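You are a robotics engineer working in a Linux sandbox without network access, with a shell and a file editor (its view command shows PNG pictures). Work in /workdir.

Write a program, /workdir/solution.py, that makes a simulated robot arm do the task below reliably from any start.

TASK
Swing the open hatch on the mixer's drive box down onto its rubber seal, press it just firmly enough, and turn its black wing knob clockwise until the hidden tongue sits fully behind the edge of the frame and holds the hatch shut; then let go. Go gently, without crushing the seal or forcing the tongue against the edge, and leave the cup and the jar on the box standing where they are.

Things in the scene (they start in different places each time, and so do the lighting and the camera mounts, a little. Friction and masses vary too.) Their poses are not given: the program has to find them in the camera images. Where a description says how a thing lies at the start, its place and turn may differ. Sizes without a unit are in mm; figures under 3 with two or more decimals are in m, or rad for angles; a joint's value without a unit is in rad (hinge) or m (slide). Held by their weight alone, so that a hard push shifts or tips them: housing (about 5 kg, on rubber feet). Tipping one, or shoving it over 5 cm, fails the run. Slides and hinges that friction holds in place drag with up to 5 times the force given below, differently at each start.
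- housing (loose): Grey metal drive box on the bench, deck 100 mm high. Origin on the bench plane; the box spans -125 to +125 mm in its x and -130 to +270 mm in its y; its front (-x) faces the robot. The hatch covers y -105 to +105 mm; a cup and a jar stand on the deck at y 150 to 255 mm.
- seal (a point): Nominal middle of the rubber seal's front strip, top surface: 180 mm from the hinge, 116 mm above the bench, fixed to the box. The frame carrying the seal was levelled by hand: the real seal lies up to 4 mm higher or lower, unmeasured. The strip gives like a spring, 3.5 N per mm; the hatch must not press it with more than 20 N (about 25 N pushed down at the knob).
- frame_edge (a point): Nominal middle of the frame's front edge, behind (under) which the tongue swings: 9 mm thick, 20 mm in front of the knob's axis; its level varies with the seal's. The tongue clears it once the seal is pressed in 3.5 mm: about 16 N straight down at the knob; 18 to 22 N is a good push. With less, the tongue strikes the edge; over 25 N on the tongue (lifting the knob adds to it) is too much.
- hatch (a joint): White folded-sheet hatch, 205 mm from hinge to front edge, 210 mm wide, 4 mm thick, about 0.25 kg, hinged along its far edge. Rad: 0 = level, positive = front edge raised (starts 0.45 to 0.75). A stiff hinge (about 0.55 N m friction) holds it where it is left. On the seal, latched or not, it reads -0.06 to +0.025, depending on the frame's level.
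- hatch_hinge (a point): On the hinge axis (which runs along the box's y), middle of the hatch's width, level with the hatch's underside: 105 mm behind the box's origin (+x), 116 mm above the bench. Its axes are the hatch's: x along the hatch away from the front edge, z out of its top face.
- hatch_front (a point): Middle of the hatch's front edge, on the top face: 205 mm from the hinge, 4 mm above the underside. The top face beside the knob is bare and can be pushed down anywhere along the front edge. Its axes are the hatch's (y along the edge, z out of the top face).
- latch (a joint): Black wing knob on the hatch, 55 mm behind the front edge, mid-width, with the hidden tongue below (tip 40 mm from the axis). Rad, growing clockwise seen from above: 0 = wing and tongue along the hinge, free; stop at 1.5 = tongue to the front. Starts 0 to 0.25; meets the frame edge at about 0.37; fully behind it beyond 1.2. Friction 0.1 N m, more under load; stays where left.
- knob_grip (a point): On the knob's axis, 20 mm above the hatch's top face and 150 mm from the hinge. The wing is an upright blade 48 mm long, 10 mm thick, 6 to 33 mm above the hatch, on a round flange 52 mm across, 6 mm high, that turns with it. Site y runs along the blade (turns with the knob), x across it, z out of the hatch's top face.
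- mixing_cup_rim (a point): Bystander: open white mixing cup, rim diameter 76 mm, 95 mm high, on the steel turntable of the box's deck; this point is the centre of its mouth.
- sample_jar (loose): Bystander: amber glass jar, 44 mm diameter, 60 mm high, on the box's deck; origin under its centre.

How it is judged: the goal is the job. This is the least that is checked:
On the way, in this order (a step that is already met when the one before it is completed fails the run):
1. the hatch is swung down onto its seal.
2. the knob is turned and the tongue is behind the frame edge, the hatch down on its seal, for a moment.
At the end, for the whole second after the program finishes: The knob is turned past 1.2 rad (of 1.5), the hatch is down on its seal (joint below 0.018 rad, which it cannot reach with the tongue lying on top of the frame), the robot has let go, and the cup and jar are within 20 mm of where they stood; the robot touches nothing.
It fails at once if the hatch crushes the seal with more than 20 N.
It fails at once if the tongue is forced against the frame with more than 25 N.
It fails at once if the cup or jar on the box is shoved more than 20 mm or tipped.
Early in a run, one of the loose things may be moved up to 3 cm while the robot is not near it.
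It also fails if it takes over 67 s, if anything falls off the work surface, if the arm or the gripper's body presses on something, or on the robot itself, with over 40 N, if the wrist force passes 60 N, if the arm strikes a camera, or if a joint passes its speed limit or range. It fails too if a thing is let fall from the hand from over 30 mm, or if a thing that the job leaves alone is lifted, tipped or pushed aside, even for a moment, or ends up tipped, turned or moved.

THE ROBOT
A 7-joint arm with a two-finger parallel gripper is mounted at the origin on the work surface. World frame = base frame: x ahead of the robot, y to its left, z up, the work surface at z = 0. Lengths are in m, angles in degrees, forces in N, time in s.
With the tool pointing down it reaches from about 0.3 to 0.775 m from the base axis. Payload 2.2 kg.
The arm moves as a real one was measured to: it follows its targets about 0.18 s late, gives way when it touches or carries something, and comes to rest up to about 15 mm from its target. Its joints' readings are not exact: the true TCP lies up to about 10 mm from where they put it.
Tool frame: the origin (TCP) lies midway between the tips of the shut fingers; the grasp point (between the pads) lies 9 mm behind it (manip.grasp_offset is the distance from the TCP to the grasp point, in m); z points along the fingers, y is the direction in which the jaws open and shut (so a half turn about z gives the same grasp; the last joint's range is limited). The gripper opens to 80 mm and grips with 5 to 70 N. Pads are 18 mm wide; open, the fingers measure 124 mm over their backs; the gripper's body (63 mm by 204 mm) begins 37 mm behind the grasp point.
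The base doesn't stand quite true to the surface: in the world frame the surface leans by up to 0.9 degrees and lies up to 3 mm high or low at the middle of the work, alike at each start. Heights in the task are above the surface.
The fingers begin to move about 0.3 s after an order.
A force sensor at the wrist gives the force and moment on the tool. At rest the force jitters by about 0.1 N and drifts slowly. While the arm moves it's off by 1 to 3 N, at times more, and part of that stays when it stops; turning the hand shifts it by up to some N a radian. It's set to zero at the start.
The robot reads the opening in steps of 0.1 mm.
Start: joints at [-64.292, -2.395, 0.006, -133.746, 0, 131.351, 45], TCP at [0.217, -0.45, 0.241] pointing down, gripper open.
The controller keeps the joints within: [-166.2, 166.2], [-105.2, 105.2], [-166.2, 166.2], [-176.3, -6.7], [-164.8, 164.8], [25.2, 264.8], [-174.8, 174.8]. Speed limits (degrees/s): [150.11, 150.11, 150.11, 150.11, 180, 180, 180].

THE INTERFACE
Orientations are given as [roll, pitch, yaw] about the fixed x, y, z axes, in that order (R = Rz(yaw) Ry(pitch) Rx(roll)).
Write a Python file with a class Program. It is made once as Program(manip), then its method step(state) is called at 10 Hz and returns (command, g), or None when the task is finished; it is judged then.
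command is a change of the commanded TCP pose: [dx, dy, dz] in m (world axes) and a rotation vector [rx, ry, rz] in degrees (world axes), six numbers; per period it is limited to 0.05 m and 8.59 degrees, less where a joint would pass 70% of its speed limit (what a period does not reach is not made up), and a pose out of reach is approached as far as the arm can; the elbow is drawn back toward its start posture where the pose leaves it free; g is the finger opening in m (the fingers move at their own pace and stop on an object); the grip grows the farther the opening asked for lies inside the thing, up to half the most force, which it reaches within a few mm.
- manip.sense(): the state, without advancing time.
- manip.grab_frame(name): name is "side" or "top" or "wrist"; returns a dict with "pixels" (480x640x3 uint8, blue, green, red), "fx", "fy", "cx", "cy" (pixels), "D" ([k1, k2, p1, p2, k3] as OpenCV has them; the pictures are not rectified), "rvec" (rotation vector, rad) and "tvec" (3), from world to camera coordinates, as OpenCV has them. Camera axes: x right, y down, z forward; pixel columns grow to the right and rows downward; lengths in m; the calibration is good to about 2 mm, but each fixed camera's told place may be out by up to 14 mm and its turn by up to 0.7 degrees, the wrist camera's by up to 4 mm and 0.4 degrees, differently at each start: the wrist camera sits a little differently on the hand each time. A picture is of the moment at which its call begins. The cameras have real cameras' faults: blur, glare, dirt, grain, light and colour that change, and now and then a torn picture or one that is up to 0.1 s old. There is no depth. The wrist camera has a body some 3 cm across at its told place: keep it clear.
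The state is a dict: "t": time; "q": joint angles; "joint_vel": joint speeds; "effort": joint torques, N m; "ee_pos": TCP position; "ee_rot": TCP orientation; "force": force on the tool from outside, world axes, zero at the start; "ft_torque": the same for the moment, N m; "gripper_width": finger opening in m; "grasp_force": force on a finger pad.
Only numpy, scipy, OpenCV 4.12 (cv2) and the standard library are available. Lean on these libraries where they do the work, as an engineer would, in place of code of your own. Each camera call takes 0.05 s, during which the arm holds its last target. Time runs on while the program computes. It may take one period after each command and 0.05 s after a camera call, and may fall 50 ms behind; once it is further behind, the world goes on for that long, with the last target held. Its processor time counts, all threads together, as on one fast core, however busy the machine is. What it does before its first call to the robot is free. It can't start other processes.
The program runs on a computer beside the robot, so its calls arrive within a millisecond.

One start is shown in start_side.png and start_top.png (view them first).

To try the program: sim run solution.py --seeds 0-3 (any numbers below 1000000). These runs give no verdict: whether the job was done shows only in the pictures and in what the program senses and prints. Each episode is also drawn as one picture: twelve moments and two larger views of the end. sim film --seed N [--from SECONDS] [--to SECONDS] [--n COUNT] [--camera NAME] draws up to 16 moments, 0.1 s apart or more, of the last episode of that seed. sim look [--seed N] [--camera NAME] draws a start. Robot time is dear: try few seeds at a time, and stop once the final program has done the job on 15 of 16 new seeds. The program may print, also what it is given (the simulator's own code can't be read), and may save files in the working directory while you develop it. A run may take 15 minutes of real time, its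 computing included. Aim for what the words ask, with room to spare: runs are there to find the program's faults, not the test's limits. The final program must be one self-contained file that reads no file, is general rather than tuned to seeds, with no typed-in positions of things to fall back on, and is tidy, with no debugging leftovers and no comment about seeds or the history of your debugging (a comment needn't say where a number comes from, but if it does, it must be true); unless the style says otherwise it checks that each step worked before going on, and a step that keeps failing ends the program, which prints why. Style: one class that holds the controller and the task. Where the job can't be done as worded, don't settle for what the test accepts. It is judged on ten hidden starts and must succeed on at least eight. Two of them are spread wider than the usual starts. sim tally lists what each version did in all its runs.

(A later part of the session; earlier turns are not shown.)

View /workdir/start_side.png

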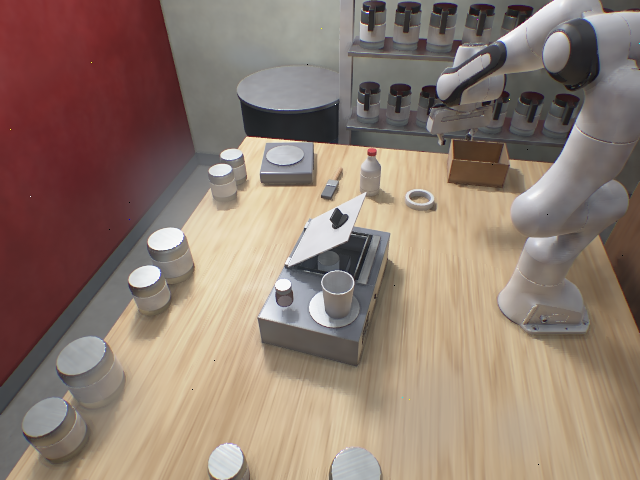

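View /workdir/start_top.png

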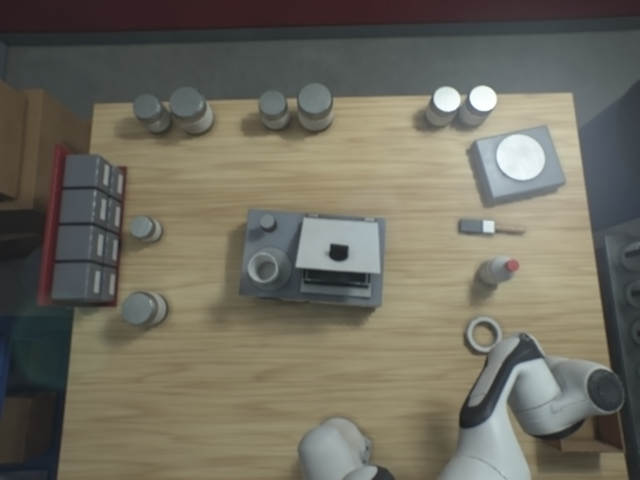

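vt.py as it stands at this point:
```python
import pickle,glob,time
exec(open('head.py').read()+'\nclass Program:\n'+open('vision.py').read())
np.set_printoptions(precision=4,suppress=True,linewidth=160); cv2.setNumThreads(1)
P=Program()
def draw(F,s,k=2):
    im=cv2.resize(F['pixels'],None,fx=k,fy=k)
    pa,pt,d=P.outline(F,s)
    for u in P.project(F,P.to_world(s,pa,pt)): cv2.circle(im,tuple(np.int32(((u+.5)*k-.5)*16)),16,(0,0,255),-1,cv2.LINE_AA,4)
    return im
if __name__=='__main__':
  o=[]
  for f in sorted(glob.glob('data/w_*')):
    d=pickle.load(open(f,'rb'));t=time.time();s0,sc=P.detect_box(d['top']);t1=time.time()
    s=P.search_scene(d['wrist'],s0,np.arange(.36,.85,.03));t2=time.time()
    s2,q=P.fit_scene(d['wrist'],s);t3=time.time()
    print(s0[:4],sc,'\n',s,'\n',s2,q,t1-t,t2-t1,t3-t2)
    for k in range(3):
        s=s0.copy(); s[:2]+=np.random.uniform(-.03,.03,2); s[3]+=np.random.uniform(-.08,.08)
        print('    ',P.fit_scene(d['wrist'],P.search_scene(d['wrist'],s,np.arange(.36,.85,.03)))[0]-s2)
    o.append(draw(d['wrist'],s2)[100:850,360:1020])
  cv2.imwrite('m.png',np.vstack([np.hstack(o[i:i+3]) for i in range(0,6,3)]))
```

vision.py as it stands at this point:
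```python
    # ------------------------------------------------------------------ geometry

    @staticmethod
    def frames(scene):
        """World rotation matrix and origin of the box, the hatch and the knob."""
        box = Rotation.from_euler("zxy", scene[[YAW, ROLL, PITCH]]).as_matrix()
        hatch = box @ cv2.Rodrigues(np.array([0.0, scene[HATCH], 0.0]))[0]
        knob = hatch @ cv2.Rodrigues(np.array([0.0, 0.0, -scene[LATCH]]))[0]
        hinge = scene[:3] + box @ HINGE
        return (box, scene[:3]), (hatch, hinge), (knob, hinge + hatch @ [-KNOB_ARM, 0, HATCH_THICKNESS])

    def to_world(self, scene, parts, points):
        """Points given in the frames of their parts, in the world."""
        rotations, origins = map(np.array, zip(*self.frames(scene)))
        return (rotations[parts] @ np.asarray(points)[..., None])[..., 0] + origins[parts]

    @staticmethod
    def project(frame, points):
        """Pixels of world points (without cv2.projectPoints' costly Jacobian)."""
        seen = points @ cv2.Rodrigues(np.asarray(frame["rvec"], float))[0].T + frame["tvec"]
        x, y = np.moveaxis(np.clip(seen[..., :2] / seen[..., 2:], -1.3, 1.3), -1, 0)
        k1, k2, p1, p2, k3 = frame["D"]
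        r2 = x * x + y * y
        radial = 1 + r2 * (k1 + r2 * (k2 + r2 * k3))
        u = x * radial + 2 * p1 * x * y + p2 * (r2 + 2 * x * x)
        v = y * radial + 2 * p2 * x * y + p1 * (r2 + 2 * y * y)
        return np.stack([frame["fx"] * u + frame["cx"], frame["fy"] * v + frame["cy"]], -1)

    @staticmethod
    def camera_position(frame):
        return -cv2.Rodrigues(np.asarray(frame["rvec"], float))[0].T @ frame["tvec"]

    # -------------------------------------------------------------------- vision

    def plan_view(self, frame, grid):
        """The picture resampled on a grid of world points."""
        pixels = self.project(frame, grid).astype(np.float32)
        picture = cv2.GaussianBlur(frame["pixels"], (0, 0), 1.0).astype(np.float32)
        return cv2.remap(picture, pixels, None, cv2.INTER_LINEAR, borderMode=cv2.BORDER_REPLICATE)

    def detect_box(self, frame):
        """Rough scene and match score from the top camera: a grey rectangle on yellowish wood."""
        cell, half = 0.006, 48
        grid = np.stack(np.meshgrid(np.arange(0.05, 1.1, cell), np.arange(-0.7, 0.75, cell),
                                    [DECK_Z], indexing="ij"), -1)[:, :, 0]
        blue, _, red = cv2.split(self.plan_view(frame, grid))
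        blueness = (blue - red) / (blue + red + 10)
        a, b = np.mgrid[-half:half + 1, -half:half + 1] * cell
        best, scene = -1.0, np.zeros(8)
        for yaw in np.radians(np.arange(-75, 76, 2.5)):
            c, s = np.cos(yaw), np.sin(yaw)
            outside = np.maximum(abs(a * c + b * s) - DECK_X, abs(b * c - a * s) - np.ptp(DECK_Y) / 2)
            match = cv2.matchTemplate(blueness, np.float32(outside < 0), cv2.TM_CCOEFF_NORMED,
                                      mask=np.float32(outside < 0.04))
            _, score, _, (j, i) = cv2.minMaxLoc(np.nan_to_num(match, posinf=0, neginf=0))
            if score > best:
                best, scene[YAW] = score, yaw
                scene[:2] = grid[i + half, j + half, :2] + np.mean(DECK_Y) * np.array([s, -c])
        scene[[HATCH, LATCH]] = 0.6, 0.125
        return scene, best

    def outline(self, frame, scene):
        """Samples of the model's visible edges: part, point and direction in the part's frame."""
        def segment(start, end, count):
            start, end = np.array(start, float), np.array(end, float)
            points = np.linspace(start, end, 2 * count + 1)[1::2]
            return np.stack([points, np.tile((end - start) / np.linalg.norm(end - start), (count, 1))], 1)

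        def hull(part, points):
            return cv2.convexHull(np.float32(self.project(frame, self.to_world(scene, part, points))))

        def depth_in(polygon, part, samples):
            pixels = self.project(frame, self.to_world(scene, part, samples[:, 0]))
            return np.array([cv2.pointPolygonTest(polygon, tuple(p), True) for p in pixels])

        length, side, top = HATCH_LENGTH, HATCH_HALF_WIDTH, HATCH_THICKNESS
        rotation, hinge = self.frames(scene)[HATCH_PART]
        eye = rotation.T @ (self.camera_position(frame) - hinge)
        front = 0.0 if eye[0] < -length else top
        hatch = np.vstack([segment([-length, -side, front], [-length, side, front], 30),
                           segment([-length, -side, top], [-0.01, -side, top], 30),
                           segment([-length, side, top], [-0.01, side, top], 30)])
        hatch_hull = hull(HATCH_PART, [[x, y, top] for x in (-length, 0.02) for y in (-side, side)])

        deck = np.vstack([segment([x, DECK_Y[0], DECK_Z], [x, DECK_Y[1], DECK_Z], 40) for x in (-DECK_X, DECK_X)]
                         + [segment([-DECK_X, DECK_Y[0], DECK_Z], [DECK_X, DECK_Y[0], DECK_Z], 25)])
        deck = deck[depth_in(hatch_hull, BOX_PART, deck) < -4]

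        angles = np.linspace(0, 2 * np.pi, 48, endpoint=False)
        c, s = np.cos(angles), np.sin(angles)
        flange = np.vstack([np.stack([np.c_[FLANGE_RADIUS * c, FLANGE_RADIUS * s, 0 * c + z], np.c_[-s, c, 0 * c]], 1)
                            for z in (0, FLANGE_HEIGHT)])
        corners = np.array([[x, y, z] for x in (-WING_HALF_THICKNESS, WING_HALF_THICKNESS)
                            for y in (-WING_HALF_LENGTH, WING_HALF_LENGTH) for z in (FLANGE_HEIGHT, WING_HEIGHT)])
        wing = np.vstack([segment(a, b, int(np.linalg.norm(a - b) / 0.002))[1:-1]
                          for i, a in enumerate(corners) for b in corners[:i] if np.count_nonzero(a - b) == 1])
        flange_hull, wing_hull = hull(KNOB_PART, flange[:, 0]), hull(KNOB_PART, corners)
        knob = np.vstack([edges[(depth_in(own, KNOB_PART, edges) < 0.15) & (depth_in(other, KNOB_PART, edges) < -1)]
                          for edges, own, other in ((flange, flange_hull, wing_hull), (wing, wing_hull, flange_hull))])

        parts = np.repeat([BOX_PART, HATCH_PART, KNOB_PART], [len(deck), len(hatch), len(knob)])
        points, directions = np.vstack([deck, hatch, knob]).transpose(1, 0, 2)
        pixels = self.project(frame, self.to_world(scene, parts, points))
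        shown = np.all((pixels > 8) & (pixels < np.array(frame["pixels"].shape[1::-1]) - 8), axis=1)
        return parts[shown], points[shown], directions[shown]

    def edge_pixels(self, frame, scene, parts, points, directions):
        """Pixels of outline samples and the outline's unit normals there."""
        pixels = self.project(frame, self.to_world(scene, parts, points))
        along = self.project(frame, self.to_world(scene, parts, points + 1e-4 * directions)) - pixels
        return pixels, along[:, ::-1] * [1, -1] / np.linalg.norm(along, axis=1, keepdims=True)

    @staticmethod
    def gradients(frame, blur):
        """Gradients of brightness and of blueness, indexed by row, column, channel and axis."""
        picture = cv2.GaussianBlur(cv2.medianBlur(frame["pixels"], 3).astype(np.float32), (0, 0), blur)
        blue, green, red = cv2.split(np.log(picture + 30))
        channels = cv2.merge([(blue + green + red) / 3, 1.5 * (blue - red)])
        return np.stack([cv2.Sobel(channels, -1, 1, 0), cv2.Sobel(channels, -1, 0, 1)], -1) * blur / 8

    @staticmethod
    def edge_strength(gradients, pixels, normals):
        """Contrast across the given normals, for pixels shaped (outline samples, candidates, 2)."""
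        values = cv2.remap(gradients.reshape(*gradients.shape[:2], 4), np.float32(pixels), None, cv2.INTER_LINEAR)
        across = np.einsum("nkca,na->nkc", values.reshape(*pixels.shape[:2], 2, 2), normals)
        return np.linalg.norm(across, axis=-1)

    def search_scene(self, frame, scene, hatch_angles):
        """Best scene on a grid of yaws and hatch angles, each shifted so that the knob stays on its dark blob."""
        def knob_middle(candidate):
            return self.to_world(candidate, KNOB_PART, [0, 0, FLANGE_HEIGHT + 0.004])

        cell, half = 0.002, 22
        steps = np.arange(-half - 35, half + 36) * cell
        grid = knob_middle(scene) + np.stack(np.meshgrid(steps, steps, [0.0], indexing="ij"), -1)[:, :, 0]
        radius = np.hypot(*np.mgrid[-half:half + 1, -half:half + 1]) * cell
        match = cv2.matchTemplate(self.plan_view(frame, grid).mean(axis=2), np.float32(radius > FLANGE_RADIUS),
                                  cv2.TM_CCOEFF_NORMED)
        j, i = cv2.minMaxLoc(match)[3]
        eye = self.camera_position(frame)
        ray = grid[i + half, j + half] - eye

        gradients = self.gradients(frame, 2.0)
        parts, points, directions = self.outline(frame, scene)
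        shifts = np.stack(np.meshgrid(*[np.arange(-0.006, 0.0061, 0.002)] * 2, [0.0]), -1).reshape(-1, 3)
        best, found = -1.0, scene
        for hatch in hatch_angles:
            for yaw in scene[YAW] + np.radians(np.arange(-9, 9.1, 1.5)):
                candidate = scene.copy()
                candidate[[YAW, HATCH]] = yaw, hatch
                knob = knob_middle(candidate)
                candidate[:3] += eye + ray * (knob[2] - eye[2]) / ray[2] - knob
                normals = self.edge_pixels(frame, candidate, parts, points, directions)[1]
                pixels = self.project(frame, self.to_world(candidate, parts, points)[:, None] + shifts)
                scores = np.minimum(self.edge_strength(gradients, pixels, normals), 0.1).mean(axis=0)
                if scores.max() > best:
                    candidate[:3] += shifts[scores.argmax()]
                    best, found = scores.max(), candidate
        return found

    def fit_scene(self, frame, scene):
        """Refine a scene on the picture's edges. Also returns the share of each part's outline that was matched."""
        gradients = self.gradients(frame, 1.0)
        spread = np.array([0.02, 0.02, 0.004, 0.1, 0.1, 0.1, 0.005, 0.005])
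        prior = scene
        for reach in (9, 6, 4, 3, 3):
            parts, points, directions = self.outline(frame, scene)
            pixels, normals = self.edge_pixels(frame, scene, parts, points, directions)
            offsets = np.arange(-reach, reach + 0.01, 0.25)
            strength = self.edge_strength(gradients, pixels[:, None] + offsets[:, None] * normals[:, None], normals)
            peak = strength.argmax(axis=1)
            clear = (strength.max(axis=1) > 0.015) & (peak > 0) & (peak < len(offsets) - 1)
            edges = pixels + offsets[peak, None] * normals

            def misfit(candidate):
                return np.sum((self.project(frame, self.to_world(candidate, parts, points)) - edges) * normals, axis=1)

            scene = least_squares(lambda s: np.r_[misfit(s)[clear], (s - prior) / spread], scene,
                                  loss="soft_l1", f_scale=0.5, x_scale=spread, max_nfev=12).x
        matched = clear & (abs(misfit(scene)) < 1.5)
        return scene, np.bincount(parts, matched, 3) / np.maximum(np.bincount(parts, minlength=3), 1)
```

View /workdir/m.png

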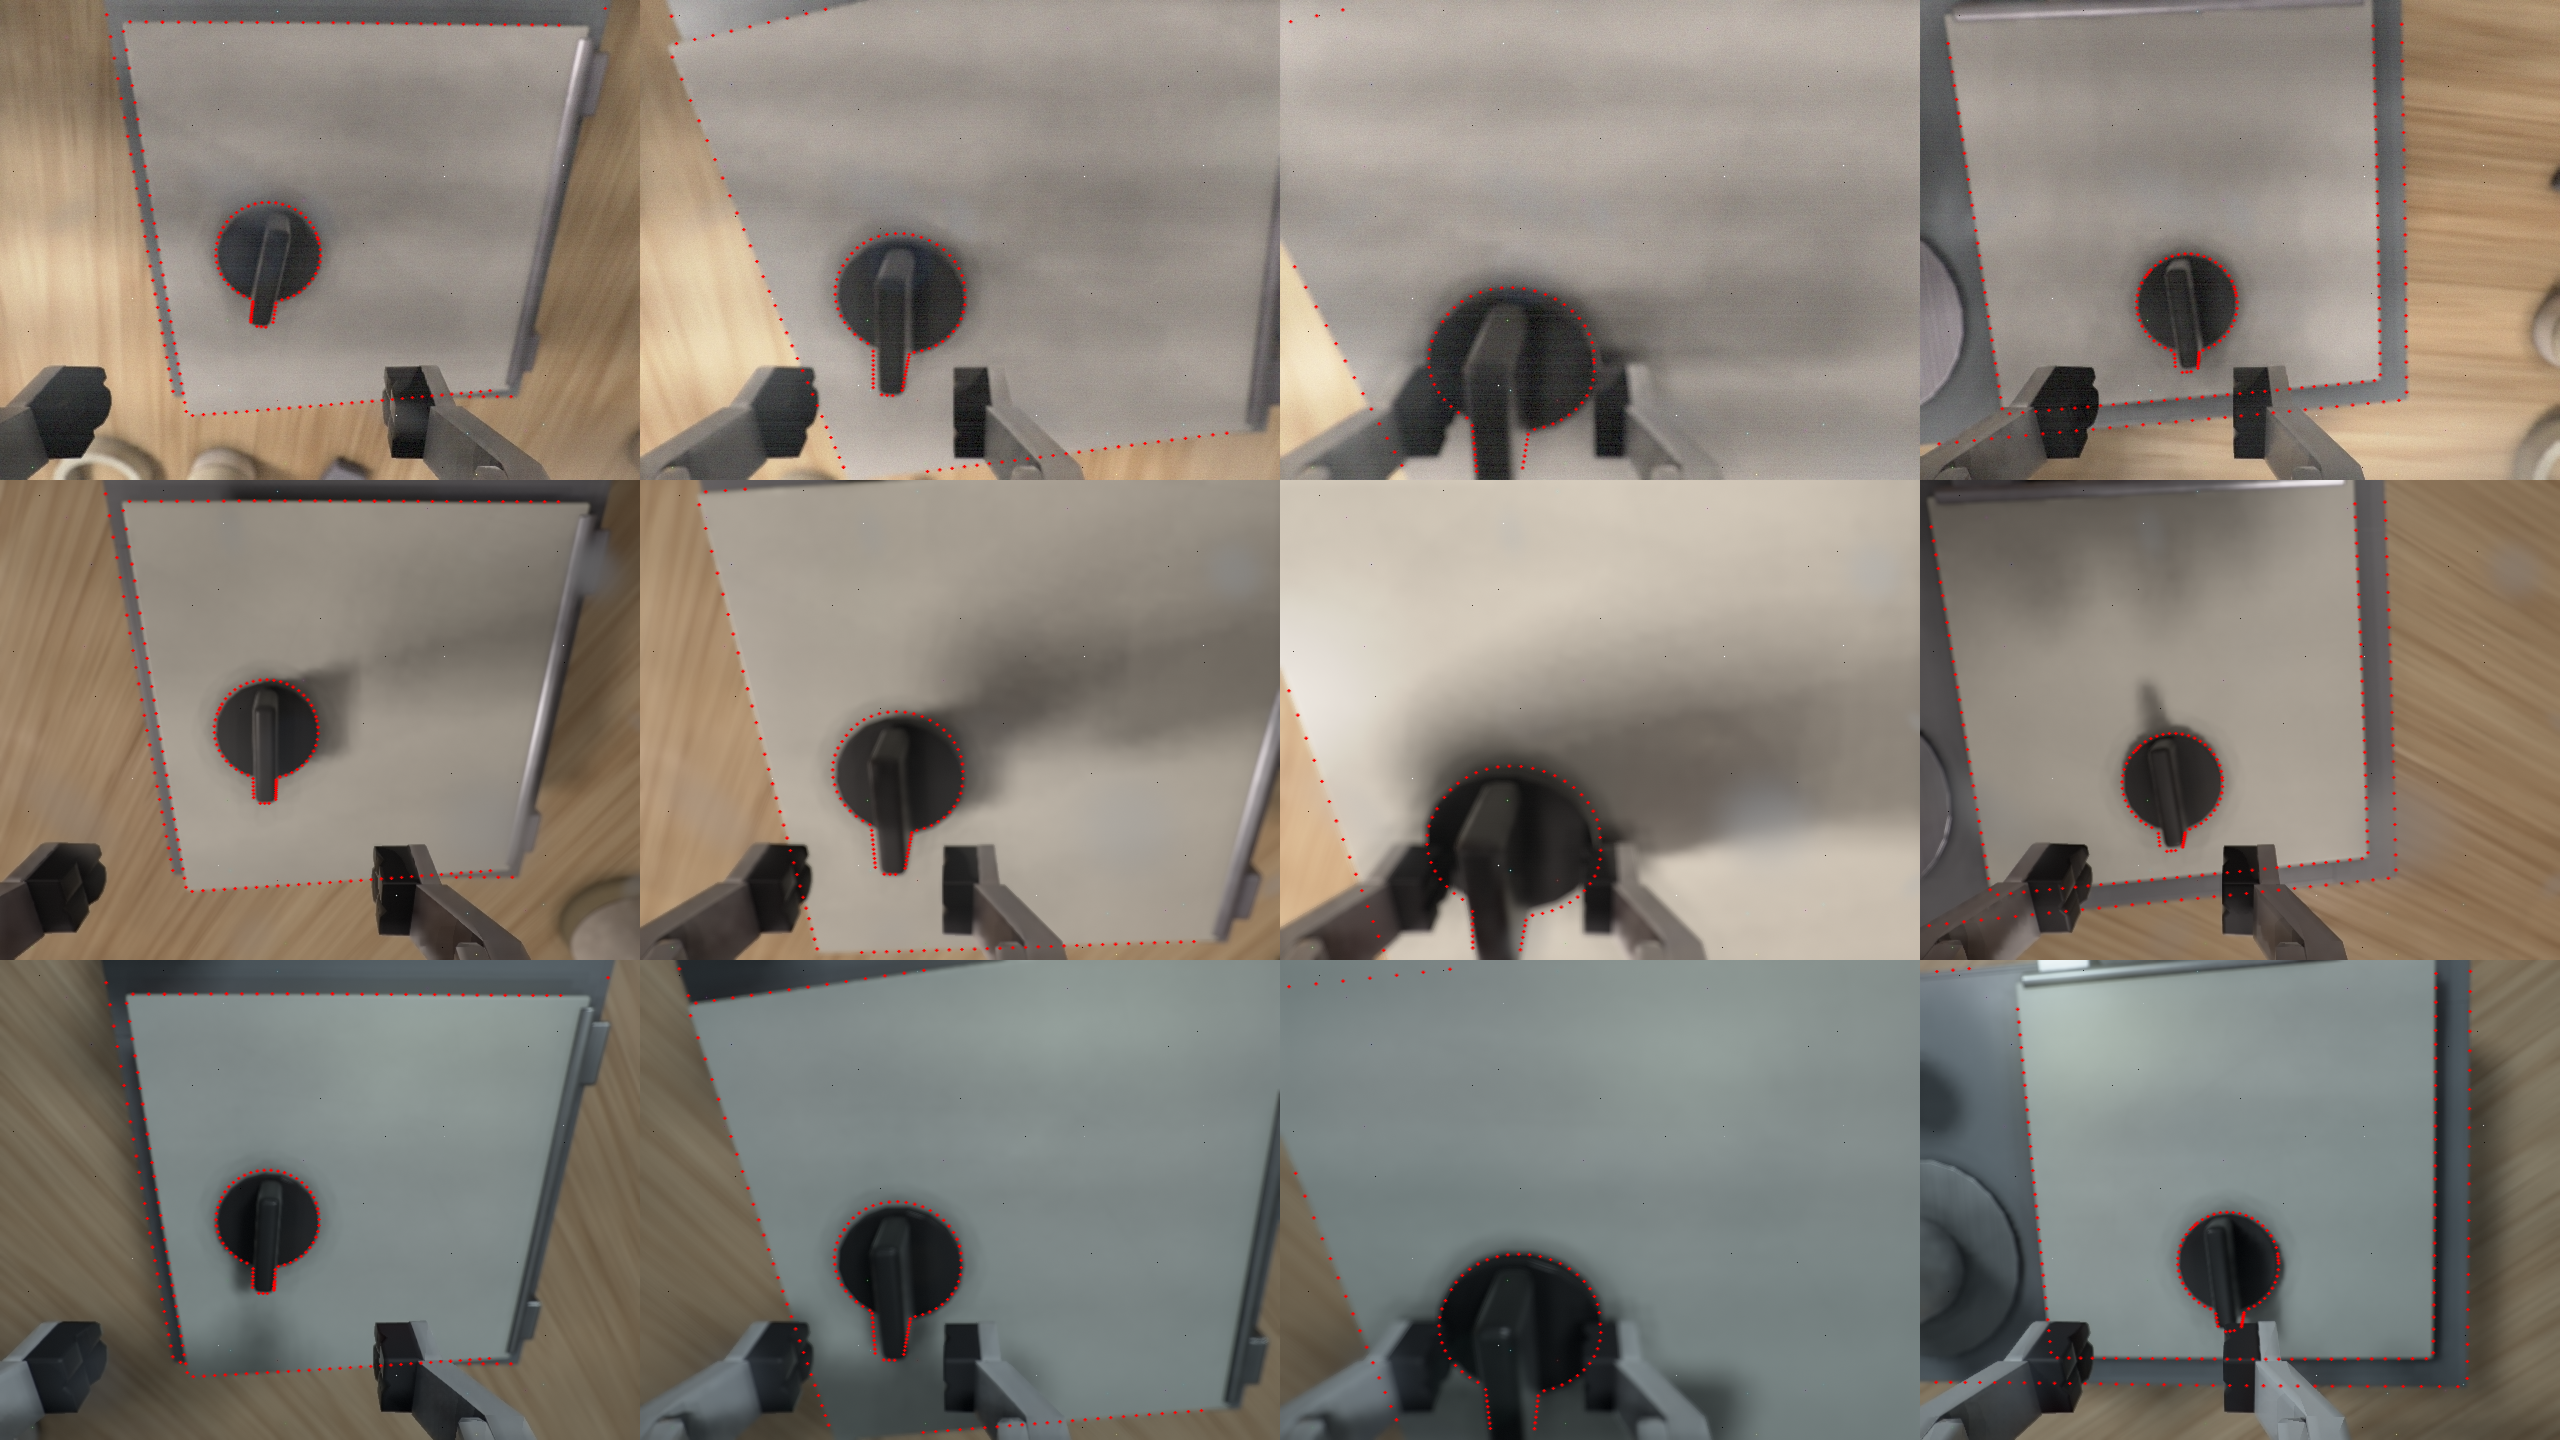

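```bash
cd /workdir; python3 - <<'E'
import pickle,glob,numpy as np
from scipy.spatial.transform import Rotation as Ro
np.set_printoptions(precision=3,suppress=True,linewidth=200)
for f in sorted(glob.glob('data/e_*')):
    d=pickle.load(open(f,'rb')); s=d['info']['s']; B=Ro.from_euler('z',s[3]).inv(); L=d['log']
    g=lambda t:[l for l in L if l['tag'] in t]
    W=lambda ls:np.array([np.r_[B.apply(l['force']),B.apply(l['ft_torque'])] for l in ls])
    w0=W(g(['above'])[-6:]+g(['swing'])[:5]).mean(0); w=W(g(['swing','rest']))-w0; w=w[w[:,2]>1.5]
    A=np.c_[-w[:,0],w[:,2]]; print('L,rx',np.linalg.lstsq(A,w[:,4],rcond=None)[0],'swing',w[:5].mean(0),w[-12:].mean(0))
    # free-air noise correlation
    w=W(g(['survey','above','near'])); 
    print(' noise',W(g(['rest'])[2:]).std(0),' turn Mz',W(g(['turn']))[::4,5]-W(g(['down']))[:,5].mean())
    fr=g(['near'])+g(['up'])[5:]+g(['lift'])[12:]
    z=np.array([B.apply(Ro.from_euler('xyz',l['ee_rot'],degrees=True).apply([0,0,1])) for l in fr]); w=W(fr)
    print(' tilt', np.polyfit(z[:,0],w[:,4],1), np.polyfit(z[:,0],w[:,0],1), 'bias before/after',W(g(['down'])).mean(0),W(g(['up'])[-5:]).mean(0))
    gw=W(g(['grip']))-W(g(['down'])).mean(0); print(gw[3:9])
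    p=g(['press']); print(' K',np.polyfit([l['ee_pos'][2]-l['cp'][2] for l in p[-40:]],[l['force'][2] for l in p[-40:]],1))
E
python3 - <<'E'
import re
s=open('/workdir/vision.py').read()
s=s.replace('''        blue, green, red = cv2.split(np.log(picture + 30))
        channels = cv2.merge([(blue + green + red) / 3, 1.5 * (blue - red)])
        return np.stack([cv2.Sobel(channels, -1, 1, 0), cv2.Sobel(channels, -1, 0, 1)], -1) * blur / 8
''','''        blue, green, red = cv2.split(picture)
        brightness = (blue + green + red) / 3
        level = cv2.blur(brightness, (31, 31)) + 30
        channels = cv2.merge([brightness / level, 1.5 * (blue - red) / (brightness + 30)])
        return np.stack([cv2.Sobel(channels, -1, 1, 0), cv2.Sobel(channels, -1, 0, 1)], -1) * blur / 8
''')
open('/workdir/vision.py','w').write(s)
E
python3 -c "
from vt import *
o=[]
for f in sorted(glob.glob('data/e_*')):
    d=pickle.load(open(f,'rb')); r=[]
    for i in (0,1,4):
        F,s,_=d['pics'][i]; s,q=P.fit_scene(F,s); print(s,q)
        u=P.project(F,P.frames(s)[2][1]).astype(int)*4
        r.append(draw(F,s,4)[u[1]-250:u[1]+330,u[0]-280:u[0]+280])
    o.append(np.hstack(r))
cv2.imwrite('m.png',np.vstack(o))"
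```

View /workdir/m.png

```text
L,rx [0.201 0.018] swing [-0.273  0.404  4.277  0.163  0.146 -0.02 ] [-1.686  0.443  3.773  0.132  0.425 -0.012]
 noise [0.075 0.088 0.061 0.013 0.014 0.011]  turn Mz [0.074 0.328 0.311 0.264 0.302 0.272 0.281 0.261 0.27  0.284 0.286 0.304 0.666]
 tilt [1.396 0.079] [ 1.799 -1.502] bias before/after [-1.638 -1.408  0.389 -0.045 -0.073 -0.071] [-1.065  0.063 -0.225  0.146  0.467 -0.027]
[[-0.022 -0.13  -0.182 -0.006  0.029  0.017]
 [-0.001  0.047 -0.244  0.015  0.019 -0.005]
 [-8.662  1.637  5.638  0.24   2.21  -0.088]
 [-1.719  0.246  2.914  0.007  0.505 -0.163]
 [-0.89   0.58  -0.191  0.075  0.238 -0.18 ]
 [-0.848  0.691 -0.196  0.043  0.246 -0.179]]
 K [644.488   5.168]
L,rx [0.196 0.026] swing [-0.672  0.94   4.606  0.233  0.257 -0.01 ] [-1.192  0.167  3.409  0.079  0.328  0.001]
 noise [0.078 0.102 0.081 0.008 0.007 0.011]  turn Mz [0.13  0.641 0.601 0.593 0.591 0.585 0.599 0.588 0.601 0.601 0.619 0.56  0.613 0.602]
 tilt [1.439 0.028] [-2.992  2.633] bias before/after [ 2.625  1.486  0.047  0.027 -0.093  0.016] [ 1.703 -0.628  0.15   0.161  0.436 -0.001]
[[-0.08  -0.188 -0.225 -0.     0.037 -0.004]
 [-0.076 -0.318 -0.343 -0.001  0.014  0.011]
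 [-0.052 -0.244 -0.238 -0.001  0.022 -0.031]
 [-1.15  -1.263  1.795 -0.297  0.342  0.127]
 [-0.104 -0.415 -0.471 -0.018  0.034  0.095]
 [-0.034 -0.503 -0.463 -0.035  0.045  0.113]]
 K [717.886   4.215]
L,rx [0.215 0.019] swing [ 0.127 -1.078  4.491 -0.208  0.061  0.019] [-1.09  -0.565  3.737 -0.089  0.333 -0.002]
 noise [0.07  0.128 0.06  0.014 0.003 0.008]  turn Mz [-0.121 -0.028 -0.049 -0.02  -0.012 -0.068 -0.092 -0.052 -0.024 -0.084 -0.036 -0.087 -0.118  0.256]
 tilt [1.442 0.057] [ 1.328 -0.916] bias before/after [-0.941 -0.557  0.158 -0.036 -0.046  0.014] [-0.571  0.011 -0.202 -0.121  0.484  0.001]
[[ 0.062  0.05  -0.127  0.002 -0.007 -0.003]
 [ 0.174 -0.031 -0.221 -0.009 -0.     0.003]
 [-0.014 -0.046 -0.15   0.001 -0.012 -0.009]
 [ 0.814 -1.247  0.392 -0.286 -0.14  -0.073]
 [ 0.77  -1.209  0.335 -0.271 -0.144 -0.082]
 [ 0.735 -1.319  0.455 -0.28  -0.132 -0.079]]
 K [281.552  12.376]
[ 0.6026 -0.1309  0.0079  0.1278  0.0788  0.3377  0.0015 -0.0097] [0.8421 0.4333 0.3016]
[ 0.602  -0.1276  0.0066  0.1316  0.1116  0.1968 -0.0134 -0.0251] [0.9333 0.9333 0.6061]
[ 0.5998 -0.1248  0.0084  0.1301 -0.0051  1.5844  0.0086 -0.0264] [0.75   0.8889 0.6308]
[ 0.6149  0.1207  0.0088  0.528   0.1304  0.319  -0.0018 -0.0019] [0.9216 0.4778 0.1875]
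[ 0.6134  0.1233  0.007   0.5327  0.0988  0.0466 -0.0039 -0.0365] [1.     0.9333 0.5455]
[ 0.6105  0.1282  0.0081  0.5287 -0.0056  1.5691  0.0115 -0.0287] [0.75   0.8778 0.4839]
[ 0.5276  0.022   0.0058 -0.6142  0.0647  0.0444  0.0154 -0.0163] [0.7586 0.5    0.1562]
[ 0.5278  0.0237  0.0053 -0.6124  0.0867  0.1001 -0.0027 -0.0233] [0.9677 0.9222 0.6338]
[ 0.5284  0.0302  0.0061 -0.6087 -0.0207  1.5841  0.0186 -0.0262] [0.7797 0.9222 0.5312]
```

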